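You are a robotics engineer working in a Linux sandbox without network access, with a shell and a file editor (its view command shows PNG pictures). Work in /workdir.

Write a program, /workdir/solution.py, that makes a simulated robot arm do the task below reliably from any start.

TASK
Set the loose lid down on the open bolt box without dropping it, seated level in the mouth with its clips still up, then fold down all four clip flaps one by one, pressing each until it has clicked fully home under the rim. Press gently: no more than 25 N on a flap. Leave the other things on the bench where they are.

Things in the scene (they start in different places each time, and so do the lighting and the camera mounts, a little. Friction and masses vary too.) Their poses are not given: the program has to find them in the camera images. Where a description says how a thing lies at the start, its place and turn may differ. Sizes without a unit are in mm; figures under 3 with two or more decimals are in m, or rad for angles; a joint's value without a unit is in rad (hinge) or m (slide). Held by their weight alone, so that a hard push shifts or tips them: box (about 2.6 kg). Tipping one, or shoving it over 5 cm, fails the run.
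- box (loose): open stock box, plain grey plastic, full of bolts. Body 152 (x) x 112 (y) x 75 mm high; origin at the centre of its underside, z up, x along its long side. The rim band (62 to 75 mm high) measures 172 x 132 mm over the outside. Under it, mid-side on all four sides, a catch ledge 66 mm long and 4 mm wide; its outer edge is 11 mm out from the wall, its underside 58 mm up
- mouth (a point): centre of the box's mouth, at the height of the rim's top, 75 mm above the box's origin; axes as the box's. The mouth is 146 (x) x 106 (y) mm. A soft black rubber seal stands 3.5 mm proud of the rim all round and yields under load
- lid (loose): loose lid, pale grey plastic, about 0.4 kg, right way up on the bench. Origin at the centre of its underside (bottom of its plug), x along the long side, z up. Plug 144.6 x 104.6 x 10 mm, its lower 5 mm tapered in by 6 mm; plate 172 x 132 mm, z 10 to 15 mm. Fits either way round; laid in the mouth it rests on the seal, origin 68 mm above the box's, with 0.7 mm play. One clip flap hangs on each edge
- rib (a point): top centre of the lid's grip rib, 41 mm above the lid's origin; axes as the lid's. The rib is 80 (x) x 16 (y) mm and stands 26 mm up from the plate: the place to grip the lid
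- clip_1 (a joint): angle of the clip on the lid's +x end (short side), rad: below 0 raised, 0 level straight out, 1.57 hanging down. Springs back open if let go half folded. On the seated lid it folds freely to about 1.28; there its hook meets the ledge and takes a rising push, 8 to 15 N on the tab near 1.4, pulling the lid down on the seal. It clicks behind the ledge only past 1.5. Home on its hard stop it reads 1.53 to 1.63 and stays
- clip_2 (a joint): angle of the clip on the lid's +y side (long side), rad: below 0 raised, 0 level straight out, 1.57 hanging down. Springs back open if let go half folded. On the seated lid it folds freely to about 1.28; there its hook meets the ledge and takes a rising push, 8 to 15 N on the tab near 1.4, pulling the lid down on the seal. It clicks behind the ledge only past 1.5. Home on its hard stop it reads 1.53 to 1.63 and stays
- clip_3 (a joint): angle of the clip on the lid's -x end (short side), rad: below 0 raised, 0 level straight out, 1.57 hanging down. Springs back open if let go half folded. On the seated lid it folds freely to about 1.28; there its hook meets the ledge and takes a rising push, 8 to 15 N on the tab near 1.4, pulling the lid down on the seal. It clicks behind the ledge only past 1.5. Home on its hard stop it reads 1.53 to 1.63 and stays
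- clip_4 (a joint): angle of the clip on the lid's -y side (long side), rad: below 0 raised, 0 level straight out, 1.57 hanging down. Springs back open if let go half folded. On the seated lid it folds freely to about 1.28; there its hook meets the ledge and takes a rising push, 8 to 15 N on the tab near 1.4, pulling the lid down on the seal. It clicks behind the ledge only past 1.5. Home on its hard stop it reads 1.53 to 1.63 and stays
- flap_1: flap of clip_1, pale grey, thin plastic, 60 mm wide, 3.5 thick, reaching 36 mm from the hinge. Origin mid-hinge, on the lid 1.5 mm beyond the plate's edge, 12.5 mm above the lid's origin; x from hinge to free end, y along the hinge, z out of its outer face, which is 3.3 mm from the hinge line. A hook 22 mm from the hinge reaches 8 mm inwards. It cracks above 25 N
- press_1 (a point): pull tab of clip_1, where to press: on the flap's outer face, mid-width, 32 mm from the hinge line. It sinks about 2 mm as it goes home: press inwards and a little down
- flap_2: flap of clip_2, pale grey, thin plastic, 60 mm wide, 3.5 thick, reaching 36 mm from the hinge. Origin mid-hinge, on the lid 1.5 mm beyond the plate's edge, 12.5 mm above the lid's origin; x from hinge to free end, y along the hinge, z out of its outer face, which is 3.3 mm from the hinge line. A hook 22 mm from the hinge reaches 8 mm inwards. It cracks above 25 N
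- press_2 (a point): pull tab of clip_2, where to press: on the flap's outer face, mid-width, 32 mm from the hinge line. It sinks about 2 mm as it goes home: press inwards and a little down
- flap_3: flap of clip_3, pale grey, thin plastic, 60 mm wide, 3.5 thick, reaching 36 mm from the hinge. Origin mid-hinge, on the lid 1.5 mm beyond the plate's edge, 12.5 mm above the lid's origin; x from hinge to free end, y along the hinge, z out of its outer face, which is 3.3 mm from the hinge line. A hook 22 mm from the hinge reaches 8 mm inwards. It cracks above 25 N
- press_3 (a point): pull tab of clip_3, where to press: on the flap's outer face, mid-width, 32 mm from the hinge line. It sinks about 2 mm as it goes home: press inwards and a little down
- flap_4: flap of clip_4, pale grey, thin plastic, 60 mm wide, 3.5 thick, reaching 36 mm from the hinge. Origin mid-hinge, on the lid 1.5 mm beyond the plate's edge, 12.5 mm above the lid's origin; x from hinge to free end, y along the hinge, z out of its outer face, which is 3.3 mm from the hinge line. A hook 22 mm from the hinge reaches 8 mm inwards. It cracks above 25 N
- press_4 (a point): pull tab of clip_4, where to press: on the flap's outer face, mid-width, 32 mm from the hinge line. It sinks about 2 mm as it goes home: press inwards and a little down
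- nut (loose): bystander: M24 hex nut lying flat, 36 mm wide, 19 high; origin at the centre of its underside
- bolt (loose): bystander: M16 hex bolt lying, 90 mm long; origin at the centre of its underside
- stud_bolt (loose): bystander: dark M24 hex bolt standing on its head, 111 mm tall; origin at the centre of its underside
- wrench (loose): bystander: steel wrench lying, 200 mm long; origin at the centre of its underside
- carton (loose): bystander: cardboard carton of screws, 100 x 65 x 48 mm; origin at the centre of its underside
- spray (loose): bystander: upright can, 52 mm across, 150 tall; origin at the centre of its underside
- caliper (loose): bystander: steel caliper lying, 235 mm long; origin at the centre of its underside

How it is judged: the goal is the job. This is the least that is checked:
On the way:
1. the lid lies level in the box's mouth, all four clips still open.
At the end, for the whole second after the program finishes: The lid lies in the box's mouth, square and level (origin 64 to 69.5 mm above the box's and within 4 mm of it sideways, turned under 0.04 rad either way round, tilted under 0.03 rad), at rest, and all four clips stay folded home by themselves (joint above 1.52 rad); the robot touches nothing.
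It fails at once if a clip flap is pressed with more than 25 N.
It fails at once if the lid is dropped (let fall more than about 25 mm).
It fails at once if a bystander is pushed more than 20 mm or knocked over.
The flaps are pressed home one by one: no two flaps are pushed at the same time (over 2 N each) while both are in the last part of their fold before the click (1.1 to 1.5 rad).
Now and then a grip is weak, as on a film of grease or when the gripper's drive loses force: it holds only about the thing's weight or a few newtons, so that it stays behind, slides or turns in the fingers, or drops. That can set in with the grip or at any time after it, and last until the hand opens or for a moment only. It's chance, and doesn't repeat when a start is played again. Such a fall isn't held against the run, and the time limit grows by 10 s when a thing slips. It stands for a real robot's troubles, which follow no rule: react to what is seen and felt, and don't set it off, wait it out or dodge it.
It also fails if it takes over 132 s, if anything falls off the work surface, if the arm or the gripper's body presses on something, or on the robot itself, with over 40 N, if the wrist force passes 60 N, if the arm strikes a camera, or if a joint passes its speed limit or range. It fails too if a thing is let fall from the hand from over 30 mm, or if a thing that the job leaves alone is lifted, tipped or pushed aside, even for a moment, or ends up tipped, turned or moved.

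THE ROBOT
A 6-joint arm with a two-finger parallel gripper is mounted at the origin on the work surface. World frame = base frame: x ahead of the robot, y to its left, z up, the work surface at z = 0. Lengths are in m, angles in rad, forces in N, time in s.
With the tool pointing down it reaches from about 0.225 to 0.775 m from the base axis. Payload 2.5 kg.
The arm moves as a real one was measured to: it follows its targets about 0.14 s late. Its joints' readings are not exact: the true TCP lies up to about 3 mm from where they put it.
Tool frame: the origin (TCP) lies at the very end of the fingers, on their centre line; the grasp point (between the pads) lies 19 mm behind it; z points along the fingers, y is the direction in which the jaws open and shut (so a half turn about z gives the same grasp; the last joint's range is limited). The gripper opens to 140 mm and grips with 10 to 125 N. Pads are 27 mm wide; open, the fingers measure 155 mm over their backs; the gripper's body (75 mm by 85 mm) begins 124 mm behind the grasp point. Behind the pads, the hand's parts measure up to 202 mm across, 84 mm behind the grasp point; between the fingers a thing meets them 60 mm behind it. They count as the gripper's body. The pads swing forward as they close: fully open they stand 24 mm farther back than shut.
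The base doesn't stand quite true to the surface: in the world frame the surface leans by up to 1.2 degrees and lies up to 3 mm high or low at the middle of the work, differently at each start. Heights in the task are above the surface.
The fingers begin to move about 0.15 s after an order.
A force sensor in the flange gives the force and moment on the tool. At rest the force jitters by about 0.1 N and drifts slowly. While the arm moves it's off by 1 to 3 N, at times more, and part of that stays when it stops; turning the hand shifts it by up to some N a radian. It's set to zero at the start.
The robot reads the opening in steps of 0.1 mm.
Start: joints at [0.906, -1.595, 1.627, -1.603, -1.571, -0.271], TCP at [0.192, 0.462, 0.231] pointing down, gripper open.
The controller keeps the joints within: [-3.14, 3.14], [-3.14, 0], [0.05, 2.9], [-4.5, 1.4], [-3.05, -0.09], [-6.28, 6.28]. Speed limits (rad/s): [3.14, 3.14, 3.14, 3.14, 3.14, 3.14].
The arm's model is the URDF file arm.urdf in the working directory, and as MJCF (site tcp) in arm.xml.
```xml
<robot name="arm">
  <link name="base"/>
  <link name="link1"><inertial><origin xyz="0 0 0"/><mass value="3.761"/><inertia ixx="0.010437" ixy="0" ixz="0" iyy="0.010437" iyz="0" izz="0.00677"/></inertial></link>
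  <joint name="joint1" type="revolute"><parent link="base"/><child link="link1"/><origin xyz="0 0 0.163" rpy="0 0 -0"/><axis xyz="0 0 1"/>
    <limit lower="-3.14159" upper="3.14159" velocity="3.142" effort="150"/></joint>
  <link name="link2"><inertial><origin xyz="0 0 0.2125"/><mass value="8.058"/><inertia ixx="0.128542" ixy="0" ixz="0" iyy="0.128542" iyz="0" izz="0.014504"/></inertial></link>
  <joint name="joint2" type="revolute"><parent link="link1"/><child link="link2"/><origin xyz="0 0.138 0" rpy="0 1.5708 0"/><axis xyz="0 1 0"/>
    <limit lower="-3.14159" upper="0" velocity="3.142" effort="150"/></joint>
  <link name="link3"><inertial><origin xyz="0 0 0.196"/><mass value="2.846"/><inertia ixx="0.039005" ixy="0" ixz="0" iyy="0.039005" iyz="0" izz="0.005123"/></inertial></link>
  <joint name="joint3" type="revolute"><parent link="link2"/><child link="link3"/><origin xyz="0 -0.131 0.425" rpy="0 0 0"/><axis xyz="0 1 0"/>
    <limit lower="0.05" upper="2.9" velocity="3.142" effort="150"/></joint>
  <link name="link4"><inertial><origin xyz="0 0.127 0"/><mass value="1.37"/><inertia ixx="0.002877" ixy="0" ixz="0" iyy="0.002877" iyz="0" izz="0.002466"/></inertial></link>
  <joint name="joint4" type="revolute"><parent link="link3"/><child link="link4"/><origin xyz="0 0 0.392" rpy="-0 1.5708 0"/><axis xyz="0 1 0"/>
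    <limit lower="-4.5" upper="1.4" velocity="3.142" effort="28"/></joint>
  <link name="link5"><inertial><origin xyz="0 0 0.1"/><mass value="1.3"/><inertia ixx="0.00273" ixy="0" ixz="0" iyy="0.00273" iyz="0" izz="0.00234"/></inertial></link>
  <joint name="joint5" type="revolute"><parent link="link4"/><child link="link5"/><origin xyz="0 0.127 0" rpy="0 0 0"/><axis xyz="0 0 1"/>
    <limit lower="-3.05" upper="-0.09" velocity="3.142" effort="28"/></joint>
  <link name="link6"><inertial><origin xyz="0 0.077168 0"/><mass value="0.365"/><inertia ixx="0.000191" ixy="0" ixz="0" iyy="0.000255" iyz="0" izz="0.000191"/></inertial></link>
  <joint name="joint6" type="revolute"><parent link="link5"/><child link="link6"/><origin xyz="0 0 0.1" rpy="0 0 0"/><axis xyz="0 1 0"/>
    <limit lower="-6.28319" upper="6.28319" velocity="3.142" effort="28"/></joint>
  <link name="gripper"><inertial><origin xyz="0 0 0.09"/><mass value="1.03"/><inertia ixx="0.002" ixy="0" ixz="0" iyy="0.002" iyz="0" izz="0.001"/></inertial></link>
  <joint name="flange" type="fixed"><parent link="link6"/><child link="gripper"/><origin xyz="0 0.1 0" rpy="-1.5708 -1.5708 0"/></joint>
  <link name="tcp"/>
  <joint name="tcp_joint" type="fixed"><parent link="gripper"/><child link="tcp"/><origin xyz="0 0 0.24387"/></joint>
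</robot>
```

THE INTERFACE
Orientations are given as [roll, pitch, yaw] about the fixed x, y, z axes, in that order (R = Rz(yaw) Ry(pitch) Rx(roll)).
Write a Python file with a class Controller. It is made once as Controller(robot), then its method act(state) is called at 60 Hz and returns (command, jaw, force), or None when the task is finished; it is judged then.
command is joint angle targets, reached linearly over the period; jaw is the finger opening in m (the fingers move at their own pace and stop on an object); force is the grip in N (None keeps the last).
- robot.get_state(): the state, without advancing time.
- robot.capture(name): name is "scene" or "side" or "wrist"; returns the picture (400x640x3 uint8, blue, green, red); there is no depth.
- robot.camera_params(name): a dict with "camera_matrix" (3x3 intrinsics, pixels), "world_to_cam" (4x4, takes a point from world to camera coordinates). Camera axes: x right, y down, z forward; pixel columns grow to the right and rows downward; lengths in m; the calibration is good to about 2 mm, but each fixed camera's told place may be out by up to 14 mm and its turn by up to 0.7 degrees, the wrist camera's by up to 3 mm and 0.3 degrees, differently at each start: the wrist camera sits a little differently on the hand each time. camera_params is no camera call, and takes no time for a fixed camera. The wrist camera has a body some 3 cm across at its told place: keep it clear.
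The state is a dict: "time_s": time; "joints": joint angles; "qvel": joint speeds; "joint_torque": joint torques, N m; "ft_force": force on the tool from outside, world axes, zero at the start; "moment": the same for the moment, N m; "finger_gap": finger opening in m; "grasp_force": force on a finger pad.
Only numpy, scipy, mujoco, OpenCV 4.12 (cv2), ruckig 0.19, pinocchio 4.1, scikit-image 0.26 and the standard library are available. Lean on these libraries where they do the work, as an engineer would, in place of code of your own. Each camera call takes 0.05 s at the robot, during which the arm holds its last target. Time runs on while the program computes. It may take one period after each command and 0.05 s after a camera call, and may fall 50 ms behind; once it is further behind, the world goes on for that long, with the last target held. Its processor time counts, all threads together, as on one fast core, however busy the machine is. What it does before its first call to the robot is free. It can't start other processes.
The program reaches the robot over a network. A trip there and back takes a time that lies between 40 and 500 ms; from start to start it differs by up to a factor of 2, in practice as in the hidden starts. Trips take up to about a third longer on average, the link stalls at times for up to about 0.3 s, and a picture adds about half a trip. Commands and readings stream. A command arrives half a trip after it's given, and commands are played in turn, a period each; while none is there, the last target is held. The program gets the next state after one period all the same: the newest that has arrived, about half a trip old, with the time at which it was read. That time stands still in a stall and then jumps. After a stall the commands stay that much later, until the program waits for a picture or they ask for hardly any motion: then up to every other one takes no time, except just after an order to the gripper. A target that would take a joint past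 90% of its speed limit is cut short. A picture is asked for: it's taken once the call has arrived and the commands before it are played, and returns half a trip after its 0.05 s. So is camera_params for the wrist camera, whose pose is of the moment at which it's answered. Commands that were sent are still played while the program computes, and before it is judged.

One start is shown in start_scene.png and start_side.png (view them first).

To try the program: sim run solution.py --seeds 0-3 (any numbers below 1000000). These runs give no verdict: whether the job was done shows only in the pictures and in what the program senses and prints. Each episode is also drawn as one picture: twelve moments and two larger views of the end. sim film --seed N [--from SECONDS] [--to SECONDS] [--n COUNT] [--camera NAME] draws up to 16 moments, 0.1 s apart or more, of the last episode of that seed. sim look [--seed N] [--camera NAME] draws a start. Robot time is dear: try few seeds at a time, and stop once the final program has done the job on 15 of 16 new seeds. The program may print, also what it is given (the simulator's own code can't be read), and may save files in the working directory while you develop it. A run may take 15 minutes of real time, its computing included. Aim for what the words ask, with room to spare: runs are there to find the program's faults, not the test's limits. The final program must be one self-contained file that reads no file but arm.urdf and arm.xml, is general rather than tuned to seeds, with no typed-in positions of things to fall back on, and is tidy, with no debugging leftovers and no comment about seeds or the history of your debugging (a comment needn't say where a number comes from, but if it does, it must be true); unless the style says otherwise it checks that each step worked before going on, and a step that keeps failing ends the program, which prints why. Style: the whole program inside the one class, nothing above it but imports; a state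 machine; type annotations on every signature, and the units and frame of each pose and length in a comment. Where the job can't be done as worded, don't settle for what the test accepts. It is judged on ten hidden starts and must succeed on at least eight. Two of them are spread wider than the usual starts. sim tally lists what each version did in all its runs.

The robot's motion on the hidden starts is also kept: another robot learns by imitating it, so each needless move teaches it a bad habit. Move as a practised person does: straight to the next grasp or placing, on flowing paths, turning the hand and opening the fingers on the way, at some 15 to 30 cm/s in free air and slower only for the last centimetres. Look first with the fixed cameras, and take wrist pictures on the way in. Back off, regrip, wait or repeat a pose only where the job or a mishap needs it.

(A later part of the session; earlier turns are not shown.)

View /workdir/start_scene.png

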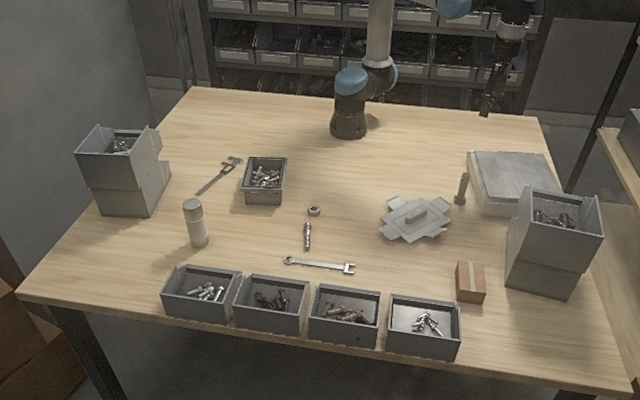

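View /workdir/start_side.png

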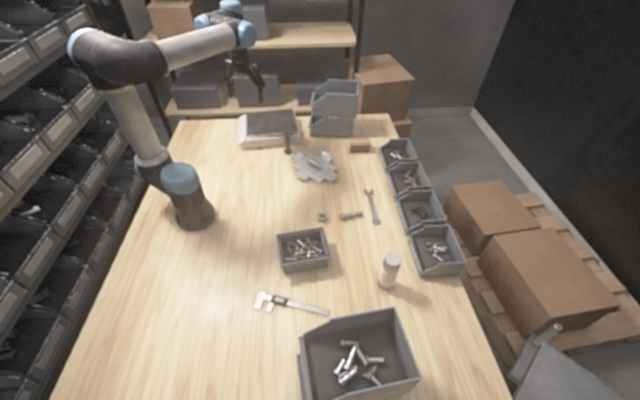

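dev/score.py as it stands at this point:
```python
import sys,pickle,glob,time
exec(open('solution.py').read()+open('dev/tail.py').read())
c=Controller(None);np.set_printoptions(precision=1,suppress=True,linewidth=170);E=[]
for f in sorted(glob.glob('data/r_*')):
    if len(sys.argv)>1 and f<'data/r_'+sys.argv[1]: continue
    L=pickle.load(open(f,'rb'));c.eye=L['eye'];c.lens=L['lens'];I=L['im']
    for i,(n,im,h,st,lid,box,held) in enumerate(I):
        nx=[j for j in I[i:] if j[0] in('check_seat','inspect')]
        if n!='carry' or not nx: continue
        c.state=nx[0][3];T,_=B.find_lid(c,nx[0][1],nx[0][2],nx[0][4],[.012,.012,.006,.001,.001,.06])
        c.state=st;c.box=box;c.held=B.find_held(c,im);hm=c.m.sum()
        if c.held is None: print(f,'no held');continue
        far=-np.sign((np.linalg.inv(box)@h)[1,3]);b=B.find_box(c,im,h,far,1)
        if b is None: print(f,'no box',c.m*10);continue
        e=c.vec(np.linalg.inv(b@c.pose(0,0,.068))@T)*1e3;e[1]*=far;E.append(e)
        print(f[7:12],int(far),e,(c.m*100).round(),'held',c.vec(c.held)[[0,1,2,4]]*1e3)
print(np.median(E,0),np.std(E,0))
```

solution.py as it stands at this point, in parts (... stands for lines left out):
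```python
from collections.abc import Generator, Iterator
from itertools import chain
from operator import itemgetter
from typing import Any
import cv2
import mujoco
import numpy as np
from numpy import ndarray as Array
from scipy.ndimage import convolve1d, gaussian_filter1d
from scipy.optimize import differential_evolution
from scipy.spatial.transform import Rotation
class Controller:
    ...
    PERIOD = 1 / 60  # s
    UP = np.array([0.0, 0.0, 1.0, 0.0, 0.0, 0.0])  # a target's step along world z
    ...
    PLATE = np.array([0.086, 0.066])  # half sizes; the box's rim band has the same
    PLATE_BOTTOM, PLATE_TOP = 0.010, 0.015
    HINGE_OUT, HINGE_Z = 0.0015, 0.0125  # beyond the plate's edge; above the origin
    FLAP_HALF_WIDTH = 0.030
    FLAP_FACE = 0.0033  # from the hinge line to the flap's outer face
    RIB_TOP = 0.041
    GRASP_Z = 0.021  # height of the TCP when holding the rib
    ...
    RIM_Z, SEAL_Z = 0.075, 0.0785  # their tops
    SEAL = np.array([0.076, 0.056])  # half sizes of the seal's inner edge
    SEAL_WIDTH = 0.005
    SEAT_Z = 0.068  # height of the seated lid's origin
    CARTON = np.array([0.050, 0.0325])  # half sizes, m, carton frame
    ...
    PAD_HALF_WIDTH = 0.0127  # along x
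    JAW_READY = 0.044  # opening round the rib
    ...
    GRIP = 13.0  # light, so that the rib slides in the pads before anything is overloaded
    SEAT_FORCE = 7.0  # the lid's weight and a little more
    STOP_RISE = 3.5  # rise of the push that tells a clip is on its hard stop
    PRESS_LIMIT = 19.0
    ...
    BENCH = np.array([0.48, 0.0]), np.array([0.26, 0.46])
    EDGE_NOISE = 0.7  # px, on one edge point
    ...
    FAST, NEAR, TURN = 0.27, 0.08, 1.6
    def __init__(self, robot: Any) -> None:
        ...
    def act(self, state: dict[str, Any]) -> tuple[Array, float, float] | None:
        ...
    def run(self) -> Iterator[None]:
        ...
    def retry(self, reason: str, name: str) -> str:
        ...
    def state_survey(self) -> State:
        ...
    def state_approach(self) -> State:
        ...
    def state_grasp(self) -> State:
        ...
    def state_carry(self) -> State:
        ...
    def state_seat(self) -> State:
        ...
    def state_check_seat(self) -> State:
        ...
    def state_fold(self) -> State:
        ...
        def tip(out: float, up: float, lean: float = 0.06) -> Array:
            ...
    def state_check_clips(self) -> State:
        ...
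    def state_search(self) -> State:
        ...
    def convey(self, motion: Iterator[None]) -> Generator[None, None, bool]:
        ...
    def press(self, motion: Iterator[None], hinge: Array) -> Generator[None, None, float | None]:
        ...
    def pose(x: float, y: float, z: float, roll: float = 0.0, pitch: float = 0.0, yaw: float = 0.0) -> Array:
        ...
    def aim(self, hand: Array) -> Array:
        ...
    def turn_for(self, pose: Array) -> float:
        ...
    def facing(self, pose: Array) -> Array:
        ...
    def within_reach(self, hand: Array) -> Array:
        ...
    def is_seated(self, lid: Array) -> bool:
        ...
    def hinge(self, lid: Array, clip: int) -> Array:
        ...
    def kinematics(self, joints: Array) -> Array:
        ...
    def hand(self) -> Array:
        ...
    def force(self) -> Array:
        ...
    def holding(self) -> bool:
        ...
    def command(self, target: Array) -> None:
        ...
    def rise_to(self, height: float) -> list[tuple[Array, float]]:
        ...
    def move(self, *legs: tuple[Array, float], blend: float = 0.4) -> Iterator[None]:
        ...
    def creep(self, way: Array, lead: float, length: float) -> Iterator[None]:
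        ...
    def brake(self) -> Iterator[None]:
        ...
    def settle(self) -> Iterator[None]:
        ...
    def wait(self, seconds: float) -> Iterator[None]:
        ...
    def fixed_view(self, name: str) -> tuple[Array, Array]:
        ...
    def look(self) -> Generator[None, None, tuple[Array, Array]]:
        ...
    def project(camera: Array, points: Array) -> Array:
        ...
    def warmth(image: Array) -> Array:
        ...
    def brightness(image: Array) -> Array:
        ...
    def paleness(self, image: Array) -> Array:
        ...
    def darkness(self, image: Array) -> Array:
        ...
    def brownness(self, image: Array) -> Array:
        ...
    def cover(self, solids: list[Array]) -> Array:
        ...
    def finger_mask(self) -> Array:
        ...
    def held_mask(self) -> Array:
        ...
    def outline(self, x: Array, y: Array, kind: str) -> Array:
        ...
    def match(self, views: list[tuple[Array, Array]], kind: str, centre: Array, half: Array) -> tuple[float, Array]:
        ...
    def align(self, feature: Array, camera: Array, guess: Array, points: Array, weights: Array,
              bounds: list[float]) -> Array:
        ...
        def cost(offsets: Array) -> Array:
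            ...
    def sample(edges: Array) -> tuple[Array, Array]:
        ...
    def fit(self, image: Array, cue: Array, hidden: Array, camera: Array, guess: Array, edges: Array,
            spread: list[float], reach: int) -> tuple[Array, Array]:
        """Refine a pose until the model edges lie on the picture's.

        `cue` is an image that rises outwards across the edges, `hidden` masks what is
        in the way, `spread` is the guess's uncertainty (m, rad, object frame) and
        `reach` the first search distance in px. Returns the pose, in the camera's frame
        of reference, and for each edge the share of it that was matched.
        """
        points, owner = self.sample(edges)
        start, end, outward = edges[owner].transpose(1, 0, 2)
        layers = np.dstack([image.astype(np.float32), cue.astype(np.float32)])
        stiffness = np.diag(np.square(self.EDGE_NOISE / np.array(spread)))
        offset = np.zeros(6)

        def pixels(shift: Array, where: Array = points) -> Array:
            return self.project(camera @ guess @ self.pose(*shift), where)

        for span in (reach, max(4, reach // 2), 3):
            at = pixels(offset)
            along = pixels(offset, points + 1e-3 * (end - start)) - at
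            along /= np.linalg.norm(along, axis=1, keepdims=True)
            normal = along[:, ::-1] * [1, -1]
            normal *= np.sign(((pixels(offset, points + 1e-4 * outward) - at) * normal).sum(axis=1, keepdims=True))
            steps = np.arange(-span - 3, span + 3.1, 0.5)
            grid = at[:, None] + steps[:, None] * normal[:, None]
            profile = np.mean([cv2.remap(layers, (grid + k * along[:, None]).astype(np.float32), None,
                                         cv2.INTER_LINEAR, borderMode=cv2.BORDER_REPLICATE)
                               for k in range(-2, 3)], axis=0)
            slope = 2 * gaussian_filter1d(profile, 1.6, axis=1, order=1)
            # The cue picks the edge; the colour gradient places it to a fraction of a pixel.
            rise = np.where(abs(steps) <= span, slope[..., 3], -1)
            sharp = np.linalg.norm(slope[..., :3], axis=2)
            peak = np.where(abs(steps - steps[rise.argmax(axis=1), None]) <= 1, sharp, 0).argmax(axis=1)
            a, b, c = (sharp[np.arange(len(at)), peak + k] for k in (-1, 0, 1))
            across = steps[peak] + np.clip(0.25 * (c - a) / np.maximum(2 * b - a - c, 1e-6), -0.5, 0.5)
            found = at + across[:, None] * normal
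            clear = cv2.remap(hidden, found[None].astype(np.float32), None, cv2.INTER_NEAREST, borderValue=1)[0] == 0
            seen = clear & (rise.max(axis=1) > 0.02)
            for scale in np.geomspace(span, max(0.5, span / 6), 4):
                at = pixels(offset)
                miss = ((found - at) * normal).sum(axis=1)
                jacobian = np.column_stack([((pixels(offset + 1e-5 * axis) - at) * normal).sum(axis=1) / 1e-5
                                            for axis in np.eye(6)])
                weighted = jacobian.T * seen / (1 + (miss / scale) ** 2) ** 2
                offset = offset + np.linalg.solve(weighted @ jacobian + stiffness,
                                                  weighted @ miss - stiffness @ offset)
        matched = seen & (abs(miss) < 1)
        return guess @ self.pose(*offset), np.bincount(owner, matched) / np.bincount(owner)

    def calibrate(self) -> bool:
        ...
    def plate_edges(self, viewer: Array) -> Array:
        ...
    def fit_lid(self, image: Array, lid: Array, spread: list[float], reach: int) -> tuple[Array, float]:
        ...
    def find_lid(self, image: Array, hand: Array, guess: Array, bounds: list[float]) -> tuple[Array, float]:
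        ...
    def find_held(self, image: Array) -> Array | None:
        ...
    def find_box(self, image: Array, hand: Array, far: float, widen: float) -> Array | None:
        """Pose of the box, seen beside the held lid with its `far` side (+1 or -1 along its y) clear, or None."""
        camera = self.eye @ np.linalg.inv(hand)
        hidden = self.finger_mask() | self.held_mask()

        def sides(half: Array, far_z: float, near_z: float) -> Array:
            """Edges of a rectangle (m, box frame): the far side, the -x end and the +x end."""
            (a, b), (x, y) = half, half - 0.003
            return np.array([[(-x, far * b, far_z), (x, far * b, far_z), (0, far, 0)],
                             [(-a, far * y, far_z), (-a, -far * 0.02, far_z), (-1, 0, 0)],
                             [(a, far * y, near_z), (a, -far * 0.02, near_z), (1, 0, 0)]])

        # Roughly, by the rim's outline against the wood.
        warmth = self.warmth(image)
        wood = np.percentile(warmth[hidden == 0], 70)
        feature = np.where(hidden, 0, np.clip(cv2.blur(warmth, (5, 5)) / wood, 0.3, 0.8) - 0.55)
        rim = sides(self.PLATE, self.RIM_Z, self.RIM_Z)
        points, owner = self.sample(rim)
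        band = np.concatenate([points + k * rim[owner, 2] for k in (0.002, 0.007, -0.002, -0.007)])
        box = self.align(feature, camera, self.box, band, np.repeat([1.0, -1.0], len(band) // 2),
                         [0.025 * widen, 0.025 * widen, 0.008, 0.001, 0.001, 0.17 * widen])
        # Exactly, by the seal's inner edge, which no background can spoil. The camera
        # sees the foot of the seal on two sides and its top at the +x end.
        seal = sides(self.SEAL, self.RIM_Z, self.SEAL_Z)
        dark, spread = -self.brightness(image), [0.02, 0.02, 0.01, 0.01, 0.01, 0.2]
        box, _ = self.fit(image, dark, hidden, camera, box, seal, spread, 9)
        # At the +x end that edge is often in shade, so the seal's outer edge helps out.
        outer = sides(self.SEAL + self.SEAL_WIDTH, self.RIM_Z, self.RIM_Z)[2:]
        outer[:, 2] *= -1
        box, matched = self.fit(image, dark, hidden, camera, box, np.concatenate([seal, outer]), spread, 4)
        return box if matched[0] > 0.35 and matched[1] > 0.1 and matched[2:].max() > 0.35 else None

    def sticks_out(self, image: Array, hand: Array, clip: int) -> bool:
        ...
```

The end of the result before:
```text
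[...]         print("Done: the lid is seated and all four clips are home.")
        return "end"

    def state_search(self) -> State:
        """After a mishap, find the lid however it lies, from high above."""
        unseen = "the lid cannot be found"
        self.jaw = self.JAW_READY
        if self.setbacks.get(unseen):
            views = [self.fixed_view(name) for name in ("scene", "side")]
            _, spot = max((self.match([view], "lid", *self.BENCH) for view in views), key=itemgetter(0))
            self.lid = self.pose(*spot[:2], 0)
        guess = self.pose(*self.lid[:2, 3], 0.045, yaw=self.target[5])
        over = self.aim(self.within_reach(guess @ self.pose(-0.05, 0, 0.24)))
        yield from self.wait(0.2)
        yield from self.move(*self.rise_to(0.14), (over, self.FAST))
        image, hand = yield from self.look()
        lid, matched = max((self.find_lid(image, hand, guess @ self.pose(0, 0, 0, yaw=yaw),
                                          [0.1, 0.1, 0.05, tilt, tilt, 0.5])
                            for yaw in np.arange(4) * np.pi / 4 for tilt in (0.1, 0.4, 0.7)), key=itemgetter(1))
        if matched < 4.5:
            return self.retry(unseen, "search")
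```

```bash
cd /workdir; cat > dev/edit10.py <<'E'
s=open('solution.py').read()
def rep(a,b):
    global s
    assert s.count(a)==1,a
    s=s.replace(a,b)
a=s.index("        # Exactly, by the seal");b=s.index("        return box if matched[0]")
s=s[:a]+'''        # Exactly, by the seal's inner edge, which no background can spoil. The camera sees
        # its foot on two sides and its top at the +x end. There it is often in shade and
        # has bolts beside it, so the search is short and the seal's outer edge helps out.
        inner = sides(self.SEAL, self.RIM_Z, self.SEAL_Z)
        outer = sides(self.SEAL + self.SEAL_WIDTH, self.RIM_Z, self.RIM_Z)[2:]
        outer[:, 2] *= -1  # it darkens inwards
        box, matched = self.fit(image, -self.brightness(image), hidden, camera, box, np.concatenate([inner, outer]),
                                [0.02, 0.02, 0.01, 0.012, 0.012, 0.2], [9, 9, 4, 4])
'''+s[b:]
rep("spread: list[float], reach: int) -> tuple[Array, Array]:","spread: list[float], reach: int | list[int]) -> tuple[Array, Array]:")
rep("`reach` the first search distance in px. Returns the pose, in the camera's frame\n        of reference,","`reach` the first search distance (px), for all edges or for each. Returns the pose,\n        in the camera's frame of reference,")
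rep("        for span in (reach, max(4, reach // 2), 3):","        reaches = np.broadcast_to(reach, len(edges))[owner, None]\n        for span in (reaches.max(), max(4, reaches.max() // 2), 3):")
rep("np.where(abs(steps) <= span,","np.where(abs(steps) <= np.minimum(span, reaches),")
rep("0.025 * widen, 0.008,","0.025 * widen, 0.01,")
open('solution.py','w').write(s)
E
python dev/edit10.py; python dev/score.py | cut -c1-100; sed -n 300,700p solution.py
```

```text
17838 1 [-1.4 -0.6 -0.8  9.4 -4.7  0.2] [100.  21.  96.  36.] held [ -0.1   0.5 -21.2   1. ]
17841 -1 [-0.6 -1.1  0.1 -8.9 -2.3  6.2] [100.  67. 100. 100.] held [  0.2   0.4 -21.4  -0.2]
18282 -1 [ 0.  -1.6 -0.8 -2.4 10.4 -4.6] [100.  67.  96. 100.] held [  2.6   0.4 -20.4  -2.3]
18283 -1 [ 0.2 -0.9  0.4 -3.5 -0.3 -2. ] [100.  58. 100. 100.] held [ -0.8  -0.5 -20.2  -2.1]
18297 1 [-1.  -1.5  0.2  0.4 -1.2  9.7] [100.  29.  79. 100.] held [  0.2   0.4 -21.2  -3.2]
18297 -1 [ 0.9 -0.4  0.7 -2.2 -4.   1. ] [100.  62. 100. 100.] held [  0.4   0.  -22.2   2.1]
18469 1 [ 0.4 -1.9 -0.6  2.1  8.7 -7.1] [100.  50.  75.  88.] held [  0.7  -0.6 -20.5   0.9]
18469 -1 [ -0.2   3.5  -2.7   6.1  22.6 -12.7] [100.  62. 100.  96.] held [  0.9  -1.  -21.   -1.4]
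18473 1 [-1.8 -0.4  0.1 -0.7 -4.8  0.7] [100.  38.  88.  72.] held [ -1.    0.  -21.3   2.1]
18473 -1 [-0.9 -0.4 -0.2 -2.7 -5.5  0.2] [100. 100.  96. 100.] held [ -1.2  -0.2 -30.6  -5.2]
18475 -1 [ 0.2 -0.8 -0.1 -0.7  3.5 -4.7] [100. 100.  96. 100.] held [  2.5   0.4 -20.4   1.9]
18477 1 [ 0.8 -1.9  0.7  3.3  1.1  4.5] [50. 33. 67. 76.] held [  1.3  -0.3 -20.   -1.3]
18477 -1 [ -0.6   3.4  -3.    7.5   8.2 -10.2] [100.  62.  96.  52.] held [  1.7  -0.7 -19.9  -2.8]
18750 1 [  0.   -1.7   1.3   0.3 -11.5 -14.5] [100.  46.  96.  96.] held [  0.    0.3 -19.6  -6.5]
18762 -1 [ 1.  -1.7  0.6  1.4  3.9  0.4] [100.  96.  54. 100.] held [  2.9  -0.1 -21.    3.9]
18764 1 [-0.8 -0.8  1.   3.6  2.6 -1.5] [100.  46.  83.  88.] held [  1.5  -0.2 -20.   -1.4]
18764 1 [-0.7  0.2  1.5  3.1 -2.2 -1.1] [100.  46.  96.  76.] held [  0.9  -0.2 -21.1   5. ]
18764 1 [-0.5  0.2  0.9  1.3  3.8  5.5] [100.  46. 100.  80.] held [  1.   -0.1 -21.1   4.9]
18764 1 [-1.2 -0.2  0.8  3.  -0.1  0.4] [100.  50.  96.  72.] held [  1.1   0.1 -21.2   4.6]
18776 -1 [-1.3 10.6  2.3 -2.9  4.2  0.6] [100.  96.  54. 100.] held [  1.1   0.1 -20.4  -1.4]
18776 1 [-1.2 -1.5 -0.7  2.1 13.6  7.2] [100.  42.  79. 100.] held [  0.3   0.7 -33.2   0.3]
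18807 -1 [-1.1 -0.8 -0.1  1.3 -6.   2.1] [100.  71. 100. 100.] held [  1.6  -0.4 -20.8   1.8]
18816 -1 [-1.1 -0.7  0.6 -0.9  3.6  2.2] [ 92. 100.  96. 100.] held [ -2.8  -0.6 -20.6  -1.2]
19147 1 [-0.3 -3.8  1.4  1.   2.1 -6. ] [100.  46.  83.  84.] held [  1.5   0.3 -20.3  -0.1]
19147 1 [-0.5 -0.1  1.8  3.1  2.8  1.5] [100.  50.  92.  68.] held [  1.4  -0.6 -22.7   5.9]
19174 -1 [-0.  -1.3 -0.1 -9.3 -7.9  1.8] [100. 100.  96. 100.] held [ -1.3  -0.1 -21.5   2.4]
19174 -1 [ 0.5  0.6 -0.2 -9.  -8.3  3.5] [100. 100.  96. 100.] held [ -0.2   0.5 -22.8   4.8]
 lid [ 0.  -0.  -0.  -0.  -0.4  0.1] vs guess [ 0.  -0.  -0.  -0.  -0.4  0.1] 2.2
data/r_19201_662.pkl no held
19201 -1 [ 0.1 -1.1  0.9 -4.4  1.3  1.7] [100. 100.  71. 100.] held [  1.3   0.4 -21.1   0.2]
19403 -1 [-0.  -0.7  0.6  0.3  1.3 -4.7] [100. 100.  92.  84.] held [ -1.4  -0.3 -20.6  -2.9]
19405 -1 [ -2.5  -1.8  -1.3  -0.   -0.5 -16.1] [100. 100. 100.  40.] held [  1.7  -0.5 -19.9  -4.4]
19420 -1 [-0.1  0.2 -1.2  3.7  3.7 -0.9] [100. 100.  96. 100.] held [  0.1  -0.2 -19.8  -0.2]
19420 1 [-0.  -0.5  0.8  1.2 -6.6 -1.9] [100.  46.  88.  88.] held [  0.1  -0.4 -21.    0.9]
19424 -1 [-0.3 -8.1  1.9 -3.3  4.1 -0.9] [100. 100.  21. 100.] held [  0.7   0.1 -20.4  -3.1]
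19424 -1 [ 0.3 -7.4  2.2 -0.8  0.4  3.5] [100.  75.  83. 100.] held [  0.8   0.1 -20.4  -5.1]
19424 -1 [ 0.5 -1.   2.7  0.7  4.6  4.1] [100.  62.  17. 100.] held [  0.9   0.1 -22.8   4.6]
19424 -1 [ 0.6 -1.3  2.4 -0.1  1.4  5.8] [100.  54.  62. 100.] held [  0.9   0.1 -22.8   3.3]
[-0.2 -0.8  0.6  0.4  1.3  0.4] [0.8 2.8 1.3 4.  6.4 5.8]
            return self.retry(unseen, "search")
        self.lid = lid
        return "fold" if self.is_seated(lid) else "grasp"

    # ------------------------------------------------------------ felt motions

    def convey(self, motion: Iterator[None]) -> Generator[None, None, bool]:
        """Run a motion with the lid in hand; stop and return False if the lid is lost."""
        for _ in motion:
            yield
            if not self.holding():
                yield from self.brake()
                return False
            self.lid = self.hand() @ self.held
        return True

    def press(self, motion: Iterator[None], hinge: Array) -> Generator[None, None, float | None]:
        """Run a motion against a clip until it has clicked and is felt on its stop.

        The push rises over the ledge, falls away at the click and rises again at the
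        stop. Returns how far out from the hinge (m) the fingertips then were, or None.
        """
        to_hinge = np.linalg.inv(hinge)
        zero, trough = self.force(), np.inf
        for _ in motion:
            yield
            out, _, up = (to_hinge @ self.hand())[:3, 3] - [self.PAD_HALF_WIDTH, 0, 0]
            if up > -0.012 or out < -0.03:  # still on the way: no load yet
                zero = np.mean(self.forces, axis=0)
                continue
            load = self.force() - zero
            push = load @ hinge[:3, 0]  # N
            if out < self.FLAP_FACE + 0.005:  # past the top of the ledge's push
                trough = min(trough, push)
            if push - trough > self.STOP_RISE:
                return out
            if np.linalg.norm(load) > self.PRESS_LIMIT:
                break
        return None

    # ---------------------------------------------------------------- geometry

    @staticmethod
    def pose(x: float, y: float, z: float, roll: float = 0.0, pitch: float = 0.0, yaw: float = 0.0) -> Array:
        """Pose from a place (m) and angles (rad), in whichever frame they are given."""
        pose = np.eye(4)
        pose[:3, :3] = Rotation.from_euler("xyz", [roll, pitch, yaw]).as_matrix()
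        pose[:3, 3] = x, y, z
        return pose

    def aim(self, hand: Array) -> Array:
        """Target for a hand pose, its yaw unwrapped to lie near the present one."""
        target = np.r_[hand[:3, 3], Rotation.from_matrix(hand[:3, :3]).as_euler("xyz")]
        target[5] = np.unwrap([self.target[5], target[5]])[1]
        return target

    def turn_for(self, pose: Array) -> float:
        """Cost (rad) of turning the hand to a pose; ties go to the unwound wrist."""
        yaw = self.aim(pose)[5]
        return abs(yaw - self.target[5]) + 0.05 * abs(yaw)

    def facing(self, pose: Array) -> Array:
        """The pose, or it turned half round its z: whichever the hand turns less for."""
        return min(pose, pose @ self.pose(0, 0, 0, yaw=np.pi), key=self.turn_for)

    def within_reach(self, hand: Array) -> Array:
        """The hand pose, leaned towards the base about the TCP if the arm would be at full stretch."""
        length, shoulder, sideways, link, arm = 0.344, 0.163, 0.134, 0.100, 0.800  # m, along the arm
        wrist = hand[:3, 3] + length * hand[:3, 2]  # m, world
        radius = np.linalg.norm(wrist[:2])
        excess = radius - np.hypot(np.sqrt(arm ** 2 - (wrist[2] - shoulder) ** 2) + link, sideways)
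        lean = Rotation.from_rotvec(np.cross(wrist / radius, [0, 0, 1]) * max(0.0, excess) / length)
        leaned = hand.copy()
        leaned[:3, :3] = lean.as_matrix() @ hand[:3, :3]
        return leaned

    def is_seated(self, lid: Array) -> bool:
        """Whether a measured lid pose is the seated one, as far as the camera can tell."""
        local = np.linalg.inv(self.box) @ lid  # box frame
        return bool(np.linalg.norm(local[:2, 3]) < 0.006 and -0.006 < local[2, 3] - self.SEAT_Z < 0.0035
                    and np.linalg.norm(local[:2, 2]) < 0.045 and abs(local[1, 0]) < 0.04)

    def hinge(self, lid: Array, clip: int) -> Array:
        """Pose of a clip's mid-hinge, in the frame `lid` is given in: x straight out, z as the lid's."""
        out = self.PLATE[clip % 2] + self.HINGE_OUT  # m from the lid's centre
        return lid @ self.pose(0, 0, self.HINGE_Z, yaw=clip * np.pi / 2) @ self.pose(out, 0, 0)

    # ------------------------------------------------------------------ motion

    def kinematics(self, joints: Array) -> Array:
        """Hand pose at the given joint angles (rad)."""
        self.data.qpos[:] = joints
        mujoco.mj_kinematics(self.model, self.data)
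        hand = np.eye(4)
        hand[:3, :3] = self.data.site_xmat[0].reshape(3, 3) * [1, -1, -1]
        hand[:3, 3] = self.data.site_xpos[0]
        return hand

    def hand(self) -> Array:
        """Hand pose by the newest joint readings."""
        return self.kinematics(self.state["joints"])

    def force(self) -> Array:
        """Force on the tool, N, world axes, lightly smoothed and not tared."""
        return np.mean(self.forces[-3:], axis=0)

    def holding(self) -> bool:
        return 0.010 < self.state["finger_gap"] < 0.022  # m; the rib is 0.016 thick

    def command(self, target: Array) -> None:
        """Set the joint command for a target close to the last one."""
        goal = self.pose(*target)
        jacobian = np.zeros((6, 6))
        for _ in range(3):
            hand = self.kinematics(self.joints)
            mujoco.mj_comPos(self.model, self.data)
            mujoco.mj_jacSite(self.model, self.data, jacobian[:3], jacobian[3:], 0)
            turn = 0.5 * np.cross(hand[:3, :3].T, goal[:3, :3].T).sum(axis=0)
            error = np.r_[goal[:3, 3] - hand[:3, 3], turn]
            self.joints = self.joints + np.linalg.solve(
                jacobian.T @ jacobian + 1e-4 * np.eye(6), jacobian.T @ error)
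        self.step, self.target = target - self.target, target

    def rise_to(self, height: float) -> list[tuple[Array, float]]:
        """Legs that take the fingers off what they touch and straight up to a world height (m)."""
        clear, self.backoff = self.target + self.backoff, np.zeros(6)
        if clear[2] > height:
            return []
        return [(clear, self.NEAR), (clear + (height - clear[2]) * self.UP, self.FAST)]

    def move(self, *legs: tuple[Array, float], blend: float = 0.4) -> Iterator[None]:
        """Follow (target, speed in m/s) legs, blended into each other over `blend` s."""
        points = np.array([self.target] + [target for target, _ in legs])
        steps = np.diff(points, axis=0)
        spans = np.maximum(np.linalg.norm(steps[:, :3], axis=1) / [speed for _, speed in legs],
                           np.linalg.norm(steps[:, 3:], axis=1) / self.TURN)
        times = np.r_[0, np.cumsum(spans + 1e-6)]
        ticks = np.arange(-blend / 2, times[-1] + blend / 2 + self.PERIOD, self.PERIOD)
        path = np.column_stack([np.interp(ticks, times, column) for column in points.T])
        window = np.hanning(int(blend / self.PERIOD) | 1)
        for target in convolve1d(path, window / window.sum(), axis=0, mode="nearest"):
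            self.command(target)
            yield

    def creep(self, way: Array, lead: float, length: float) -> Iterator[None]:
        """Advance along `way` (a target's step per m) for at most `length` m.

        The command never leads the reported position by more than `lead` m. That
        bounds the force on a stiff obstacle, however late the readings come.
        """
        start, sent = self.target, 0.0
        for _ in self.wait(12.0):
            reached = (self.hand()[:3, 3] - start[:3]) @ way[:3] / (way[:3] @ way[:3])
            if reached > length:
                return
            sent += max(0.0, reached + lead - sent) * 0.2
            self.command(start + sent * way)
            yield

    def brake(self) -> Iterator[None]:
        """Come smoothly to rest from the present speed, at about 1.5 m/s^2."""
        step = self.step
        periods = int(np.linalg.norm(step[:3]) / (1.5 * self.PERIOD ** 2))
        for share in np.linspace(1, 0, periods + 2)[1:]:
            self.command(self.target + share * step)
            yield

    def settle(self) -> Iterator[None]:
        """Hold until the readings show the hand at its target."""
        for _ in self.wait(2.0):
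            if np.linalg.norm(self.hand()[:3, 3] - self.target[:3]) < 0.0012:
                return
            yield

    def wait(self, seconds: float) -> Iterator[None]:
        for _ in range(round(seconds / self.PERIOD)):
            yield

    # ---------------------------------------------------------------- pictures

    def fixed_view(self, name: str) -> tuple[Array, Array]:
        """A fixed camera's picture, and the camera from the world frame."""
        params = self.robot.camera_params(name)
        return self.robot.capture(name), params["camera_matrix"] @ params["world_to_cam"][:3]

    def look(self) -> Generator[None, None, tuple[Array, Array]]:
        """A wrist picture once the arm has caught up, and the hand pose it was taken at."""
        yield from self.wait(0.15)
        image = self.robot.capture("wrist")
        self.state = self.robot.get_state()
        if self.jaw > 0:
            self.unladen = self.state["ft_force"][2]
        return image, self.hand()

    @staticmethod
    def project(camera: Array, points: Array) -> Array:
        """Pixels of points (m) given in the camera's frame of reference."""
        rays = points @ camera[:, :3].T + camera[:, 3]
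        return rays[..., :2] / rays[..., 2:]

    @staticmethod
    def warmth(image: Array) -> Array:
        """Log of red over blue: high on wood, lit or shaded, and near 0 on grey."""
        return np.log((image[..., 2] + np.float32(4)) / (image[..., 0] + np.float32(4)))

    @staticmethod
    def brightness(image: Array) -> Array:
        return np.log(cv2.cvtColor(image, cv2.COLOR_BGR2GRAY) + np.float32(4))

    def paleness(self, image: Array) -> Array:
        """0 to 1: how much each pixel looks like the lid's pale grey plastic."""
        smooth = cv2.blur(image, (3, 3))
        warmth, light = self.warmth(smooth), self.brightness(smooth)
        wood = float(np.percentile(warmth[::4, ::4], 70))
        wood_light = float(np.median(light[::4, ::4][warmth[::4, ::4] > 0.7 * wood]))
        return np.clip(2 - 2.5 * warmth / wood, 0, 1) * np.clip((light - wood_light + 0.6) / 0.3, 0, 1)

    def darkness(self, image: Array) -> Array:
        """0 to 1: how much darker than the bench each pixel is, glints left out."""
        light = cv2.morphologyEx(self.brightness(image), cv2.MORPH_OPEN, np.ones((5, 5)))
        return np.clip((np.median(light) - light - 0.05) / 0.45, 0, 1)

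    def brownness(self, image: Array) -> Array:
        """0 to 1: how much redder than the bench each pixel is, as cardboard is."""
        smooth = cv2.blur(image, (3, 3)) + np.float32(4)
        red = np.log(smooth[..., 2] / smooth[..., 1])
        return np.clip((red - np.median(red) - 0.02) / 0.08, 0, 1)

    def cover(self, solids: list[Array]) -> Array:
        """1 where convex solids (corners in m, hand frame) lie in the wrist picture."""
        mask = np.zeros((400, 640), np.uint8)
        for corners in solids:
            cv2.fillConvexPoly(mask, cv2.convexHull(self.project(self.eye, corners).astype(np.int32)), 1)
        return mask

    def finger_mask(self) -> Array:
        """1 where the wrist picture shows the hand itself."""
        pad = self.state["finger_gap"] / 2  # m, hand y
        # Cross sections of one finger: half width in x, span in y, height; m, hand frame.
        pieces = [[(0.014, pad - 0.001, pad + 0.009, 0.0), (0.019, pad - 0.001, pad + 0.013, 0.07)],
                  [(0.013, pad - 0.001, pad + 0.027, 0.07), (0.013, 0.003, 0.047 + 0.3 * pad, 0.13)]]
        return self.cover([np.array([(x, sign * y, z) for half, *span, z in piece for x in (half, -half) for y in span])
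                           for sign in (1, -1) for piece in pieces])

    def held_mask(self) -> Array:
        """1 where the wrist picture shows the gripped lid, its flaps raised or level."""
        a, b = self.PLATE + 0.002
        solids = [(self.held, [(x, y, self.PLATE_TOP, 1) for x in (a, -a) for y in (b, -b)])]
        flap = [(x, y, z, 1) for x, z in ((0, 0), (0.038, 0), (0.036, 0.018), (0.028, 0.028))
                for y in (0.031, -0.031)]  # m, hinge frame
        solids += [(self.hinge(self.held, clip), flap) for clip in range(4)]
        return self.cover([np.array(corners) @ frame[:3].T for frame, corners in solids])

    # -------------------------------------------------------------- perception

    def outline(self, x: Array, y: Array, kind: str) -> Array:
        """Distance (m, negative inside) from points in an object's frame to its plan."""
        flap = self.FLAP_HALF_WIDTH
        halves = {"box": [self.PLATE - 0.004], "plate": [self.PLATE], "carton": [self.CARTON],
                  "lid": [self.PLATE, (self.PLATE[0] + 0.03, flap), (flap, self.PLATE[1] + 0.03)]}[kind]
        return np.min([np.maximum(abs(x) - a, abs(y) - b) for a, b in halves], axis=0)

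    def match(self, views: list[tuple[Array, Array]], kind: str, centre: Array, half: Array) -> tuple[float, Array]:
        """Score (0 to 1) and world [x, y, yaw] of the lid, box or carton on the bench.

        It is sought within `half` of `centre` (m, world x and y).
        The views are rectified to the height (m) at which the object's outline shows best.
        """
        cell, margin = 0.004, 0.144  # m: grid step, template half size
        corner = centre - half - margin  # m, world
        height, feature = {"lid": (self.PLATE_TOP, self.paleness), "box": (self.RIM_Z, self.darkness),
                           "carton": (0.012, self.brownness)}[kind]
        plane = np.array([[cell, 0, corner[0]], [0, cell, corner[1]], [0, 0, height], [0, 0, 1]])
        size = np.round(2 * (half + margin) / cell).astype(int) + 1
        plan = np.min([feature(cv2.warpPerspective(image, camera @ plane, size, borderMode=cv2.BORDER_REPLICATE,
                                                   flags=cv2.INTER_LINEAR | cv2.WARP_INVERSE_MAP))
                       for image, camera in views], axis=0).astype(np.float32)
        x, y = np.meshgrid(*[np.arange(-margin, margin + cell / 2, cell)] * 2)
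        best, spot = -1.0, np.zeros(3)
        for yaw in np.arange(0, np.pi, np.pi / 36):
            depth = self.outline(x * np.cos(yaw) + y * np.sin(yaw), y * np.cos(yaw) - x * np.sin(yaw), kind)
            inside, ring = (depth < 0) * (1 + 3 * (depth > -0.016)), (depth > 0) & (depth < 0.016)
            template = (inside / inside.sum() - ring / ring.sum()).astype(np.float32)
            _, score, _, place = cv2.minMaxLoc(cv2.matchTemplate(plan, template, cv2.TM_CCORR))
            if score > best:
                best, spot = score, np.r_[centre - half + cell * np.array(place), yaw]
        return best, spot

    def align(self, feature: Array, camera: Array, guess: Array, points: Array, weights: Array,
              bounds: list[float]) -> Array:
        """Pose near `guess` at which the weighted model points gather most of `feature`.

        Points are in m in the object's frame; `bounds` limit the shift (m) and turn
        (rad) along and about that frame's axes.
        """
        feature = feature.astype(np.float32)
        camera = camera @ guess
        points = np.c_[points, np.ones(len(points))].T.astype(np.float32)

        def cost(offsets: Array) -> Array:
            turns = Rotation.from_euler("xyz", offsets[3:].T).as_matrix()
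            cameras = camera[:, :3] @ np.concatenate([turns, offsets[:3].T[..., None]], axis=2)
            cameras[..., 3] += camera[:, 3]
            u, v, w = (cameras.astype(np.float32) @ points).transpose(1, 0, 2)
            return -cv2.remap(feature, u / w, v / w, cv2.INTER_LINEAR) @ weights

        result = differential_evolution(cost, [(-b, b) for b in bounds], strategy="randtobest1bin",
                                        popsize=25, maxiter=40, recombination=0.9, tol=0.01, seed=0,
                                        polish=False, vectorized=True, updating="deferred")
        return guess @ self.pose(*result.x)

    @staticmethod
    def sample(edges: Array) -> tuple[Array, Array]:
        """Points (m, the edges' frame) 3 mm apart on the edges, and each one's edge number."""
        counts = np.maximum(2, np.linalg.norm(edges[:, 1] - edges[:, 0], axis=1) // 0.003).astype(int)
        points = np.concatenate([np.linspace(edge[0], edge[1], n) for edge, n in zip(edges, counts)])
        return points, np.repeat(np.arange(len(edges)), counts)

    def fit(self, image: Array, cue: Array, hidden: Array, camera: Array, guess: Array, edges: Array,
            spread: list[float], reach: int | list[int]) -> tuple[Array, Array]:
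        """Refine a pose until the model edges lie on the picture's.

        `cue` is an image that rises outwards across the edges, `hidden` masks what is
        in the way, `spread` is the guess's uncertainty (m, rad, object frame) and
        `reach` the first search distance (px), for all edges or for each. Returns the pose,
        in the camera's frame of reference, and for each edge the share of it that was matched.
        """
        points, owner = self.sample(edges)
        start, end, outward = edges[owner].transpose(1, 0, 2)
        layers = np.dstack([image.astype(np.float32), cue.astype(np.float32)])
        stiffness = np.diag(np.square(self.EDGE_NOISE / np.array(spread)))
        offset = np.zeros(6)

        def pixels(shift: Array, where: Array = points) -> Array:
            return self.project(camera @ guess @ self.pose(*shift), where)

        reaches = np.broadcast_to(reach, len(edges))[owner, None]
        for span in (reaches.max(), max(4, reaches.max() // 2), 3):
            at = pixels(offset)
            along = pixels(offset, points + 1e-3 * (end - start)) - at
            along /= np.linalg.norm(along, axis=1, keepdims=True)
            normal = along[:, ::-1] * [1, -1]
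            normal *= np.sign(((pixels(offset, points + 1e-4 * outward) - at) * normal).sum(axis=1, keepdims=True))
            steps = np.arange(-span - 3, span + 3.1, 0.5)
            grid = at[:, None] + steps[:, None] * normal[:, None]
            profile = np.mean([cv2.remap(layers, (grid + k * along[:, None]).astype(np.float32), None,
                                         cv2.INTER_LINEAR, borderMode=cv2.BORDER_REPLICATE)
                               for k in range(-2, 3)], axis=0)
            slope = 2 * gaussian_filter1d(profile, 1.6, axis=1, order=1)
            # The cue picks the edge; the colour gradient places it to a fraction of a pixel.
            rise = np.where(abs(steps) <= np.minimum(span, reaches), slope[..., 3], -1)
            sharp = np.linalg.norm(slope[..., :3], axis=2)
            peak = np.where(abs(steps - steps[rise.argmax(axis=1), None]) <= 1, sharp, 0).argmax(axis=1)
            a, b, c = (sharp[np.arange(len(at)), peak + k] for k in (-1, 0, 1))
            across = steps[peak] + np.clip(0.25 * (c - a) / np.maximum(2 * b - a - c, 1e-6), -0.5, 0.5)
            found = at + across[:, None] * normal
            clear = cv2.remap(hidden, found[None].astype(np.float32), None, cv2.INTER_NEAREST, borderValue=1)[0] == 0
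            seen = clear & (rise.max(axis=1) > 0.02)
            for scale in np.geomspace(span, max(0.5, span / 6), 4):
                at = pixels(offset)
                miss = ((found - at) * normal).sum(axis=1)
                jacobian = np.column_stack([((pixels(offset + 1e-5 * axis) - at) * normal).sum(axis=1) / 1e-5
                                            for axis in np.eye(6)])
                weighted = jacobian.T * seen / (1 + (miss / scale) ** 2) ** 2
                offset = offset + np.linalg.solve(weighted @ jacobian + stiffness,
                                                  weighted @ miss - stiffness @ offset)
        matched = seen & (abs(miss) < 1)
        return guess @ self.pose(*offset), np.bincount(owner, matched) / np.bincount(owner)

    def calibrate(self) -> bool:
        """Correct the wrist camera's told mount by the fully open pads in its picture."""
        image, params = self.robot.capture("wrist"), self.robot.camera_params("wrist")
        mount = params["world_to_cam"] @ self.hand()  # hand frame to camera frame
        x, inner, outer, z = self.PAD_HALF_WIDTH, 0.070, 0.0772, 0.024  # pad's tip, m, hand frame
        pad = np.array([[(x - 0.002, inner, z), (0.002 - x, inner, z), (0, -1, 0)],
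                        [(-x, inner, z + 0.003), (-x, inner, z + 0.040), (-1, 0, 0)],
                        [(x, inner + 0.001, z), (x, outer - 0.001, z), (1, 0, 0)],
                        [(x - 0.0006, outer, z + 0.003), (x - 0.0006, outer, z + 0.035), (0, 1, 0)]])
        shift, matched = self.fit(image, self.brightness(image), np.zeros(image.shape[:2], np.uint8),
                                  params["camera_matrix"] @ mount[:3], np.eye(4),
                                  np.concatenate([pad, pad * [1, -1, 1]]), [0.003] * 3 + [0.004] * 3, 14)
        self.eye = params["camera_matrix"] @ (mount @ shift)[:3]
        self.lens = np.linalg.inv(mount @ shift)[:3, 3]
        return bool(matched.mean() > 0.6)

    def plate_edges(self, viewer: Array) -> Array:
        """The plate's outline beside each flap, two edges a clip, as seen from `viewer` (m, lid frame)."""
        edges = []
        for clip, out in enumerate(np.array([(1, 0, 0), (0, 1, 0), (-1, 0, 0), (0, -1, 0)])):
            half, length = self.PLATE[clip % 2], self.PLATE[1 - clip % 2]
            middle = half * out + [0, 0, self.PLATE_BOTTOM if viewer @ out > half else self.PLATE_TOP]
            for side in (np.cross(out, [0, 0, 1]), np.cross([0, 0, 1], out)):
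                edges.append((middle + (self.FLAP_HALF_WIDTH + 0.004) * side, middle + (length - 0.002) * side, out))
        return np.array(edges)

    def fit_lid(self, image: Array, lid: Array, spread: list[float], reach: int) -> tuple[Array, float]:
        """Refined lid pose (hand frame, see fit) in a wrist picture, and how many of its 8 edges fit."""
        viewer = (np.linalg.inv(lid) @ np.r_[self.lens, 1])[:3]
        lid, matched = self.fit(image, self.warmth(image) - 0.25 * self.brightness(image), self.finger_mask(),
                                self.eye, lid, self.plate_edges(viewer), spread, reach)
        return lid, float(matched.sum())
```

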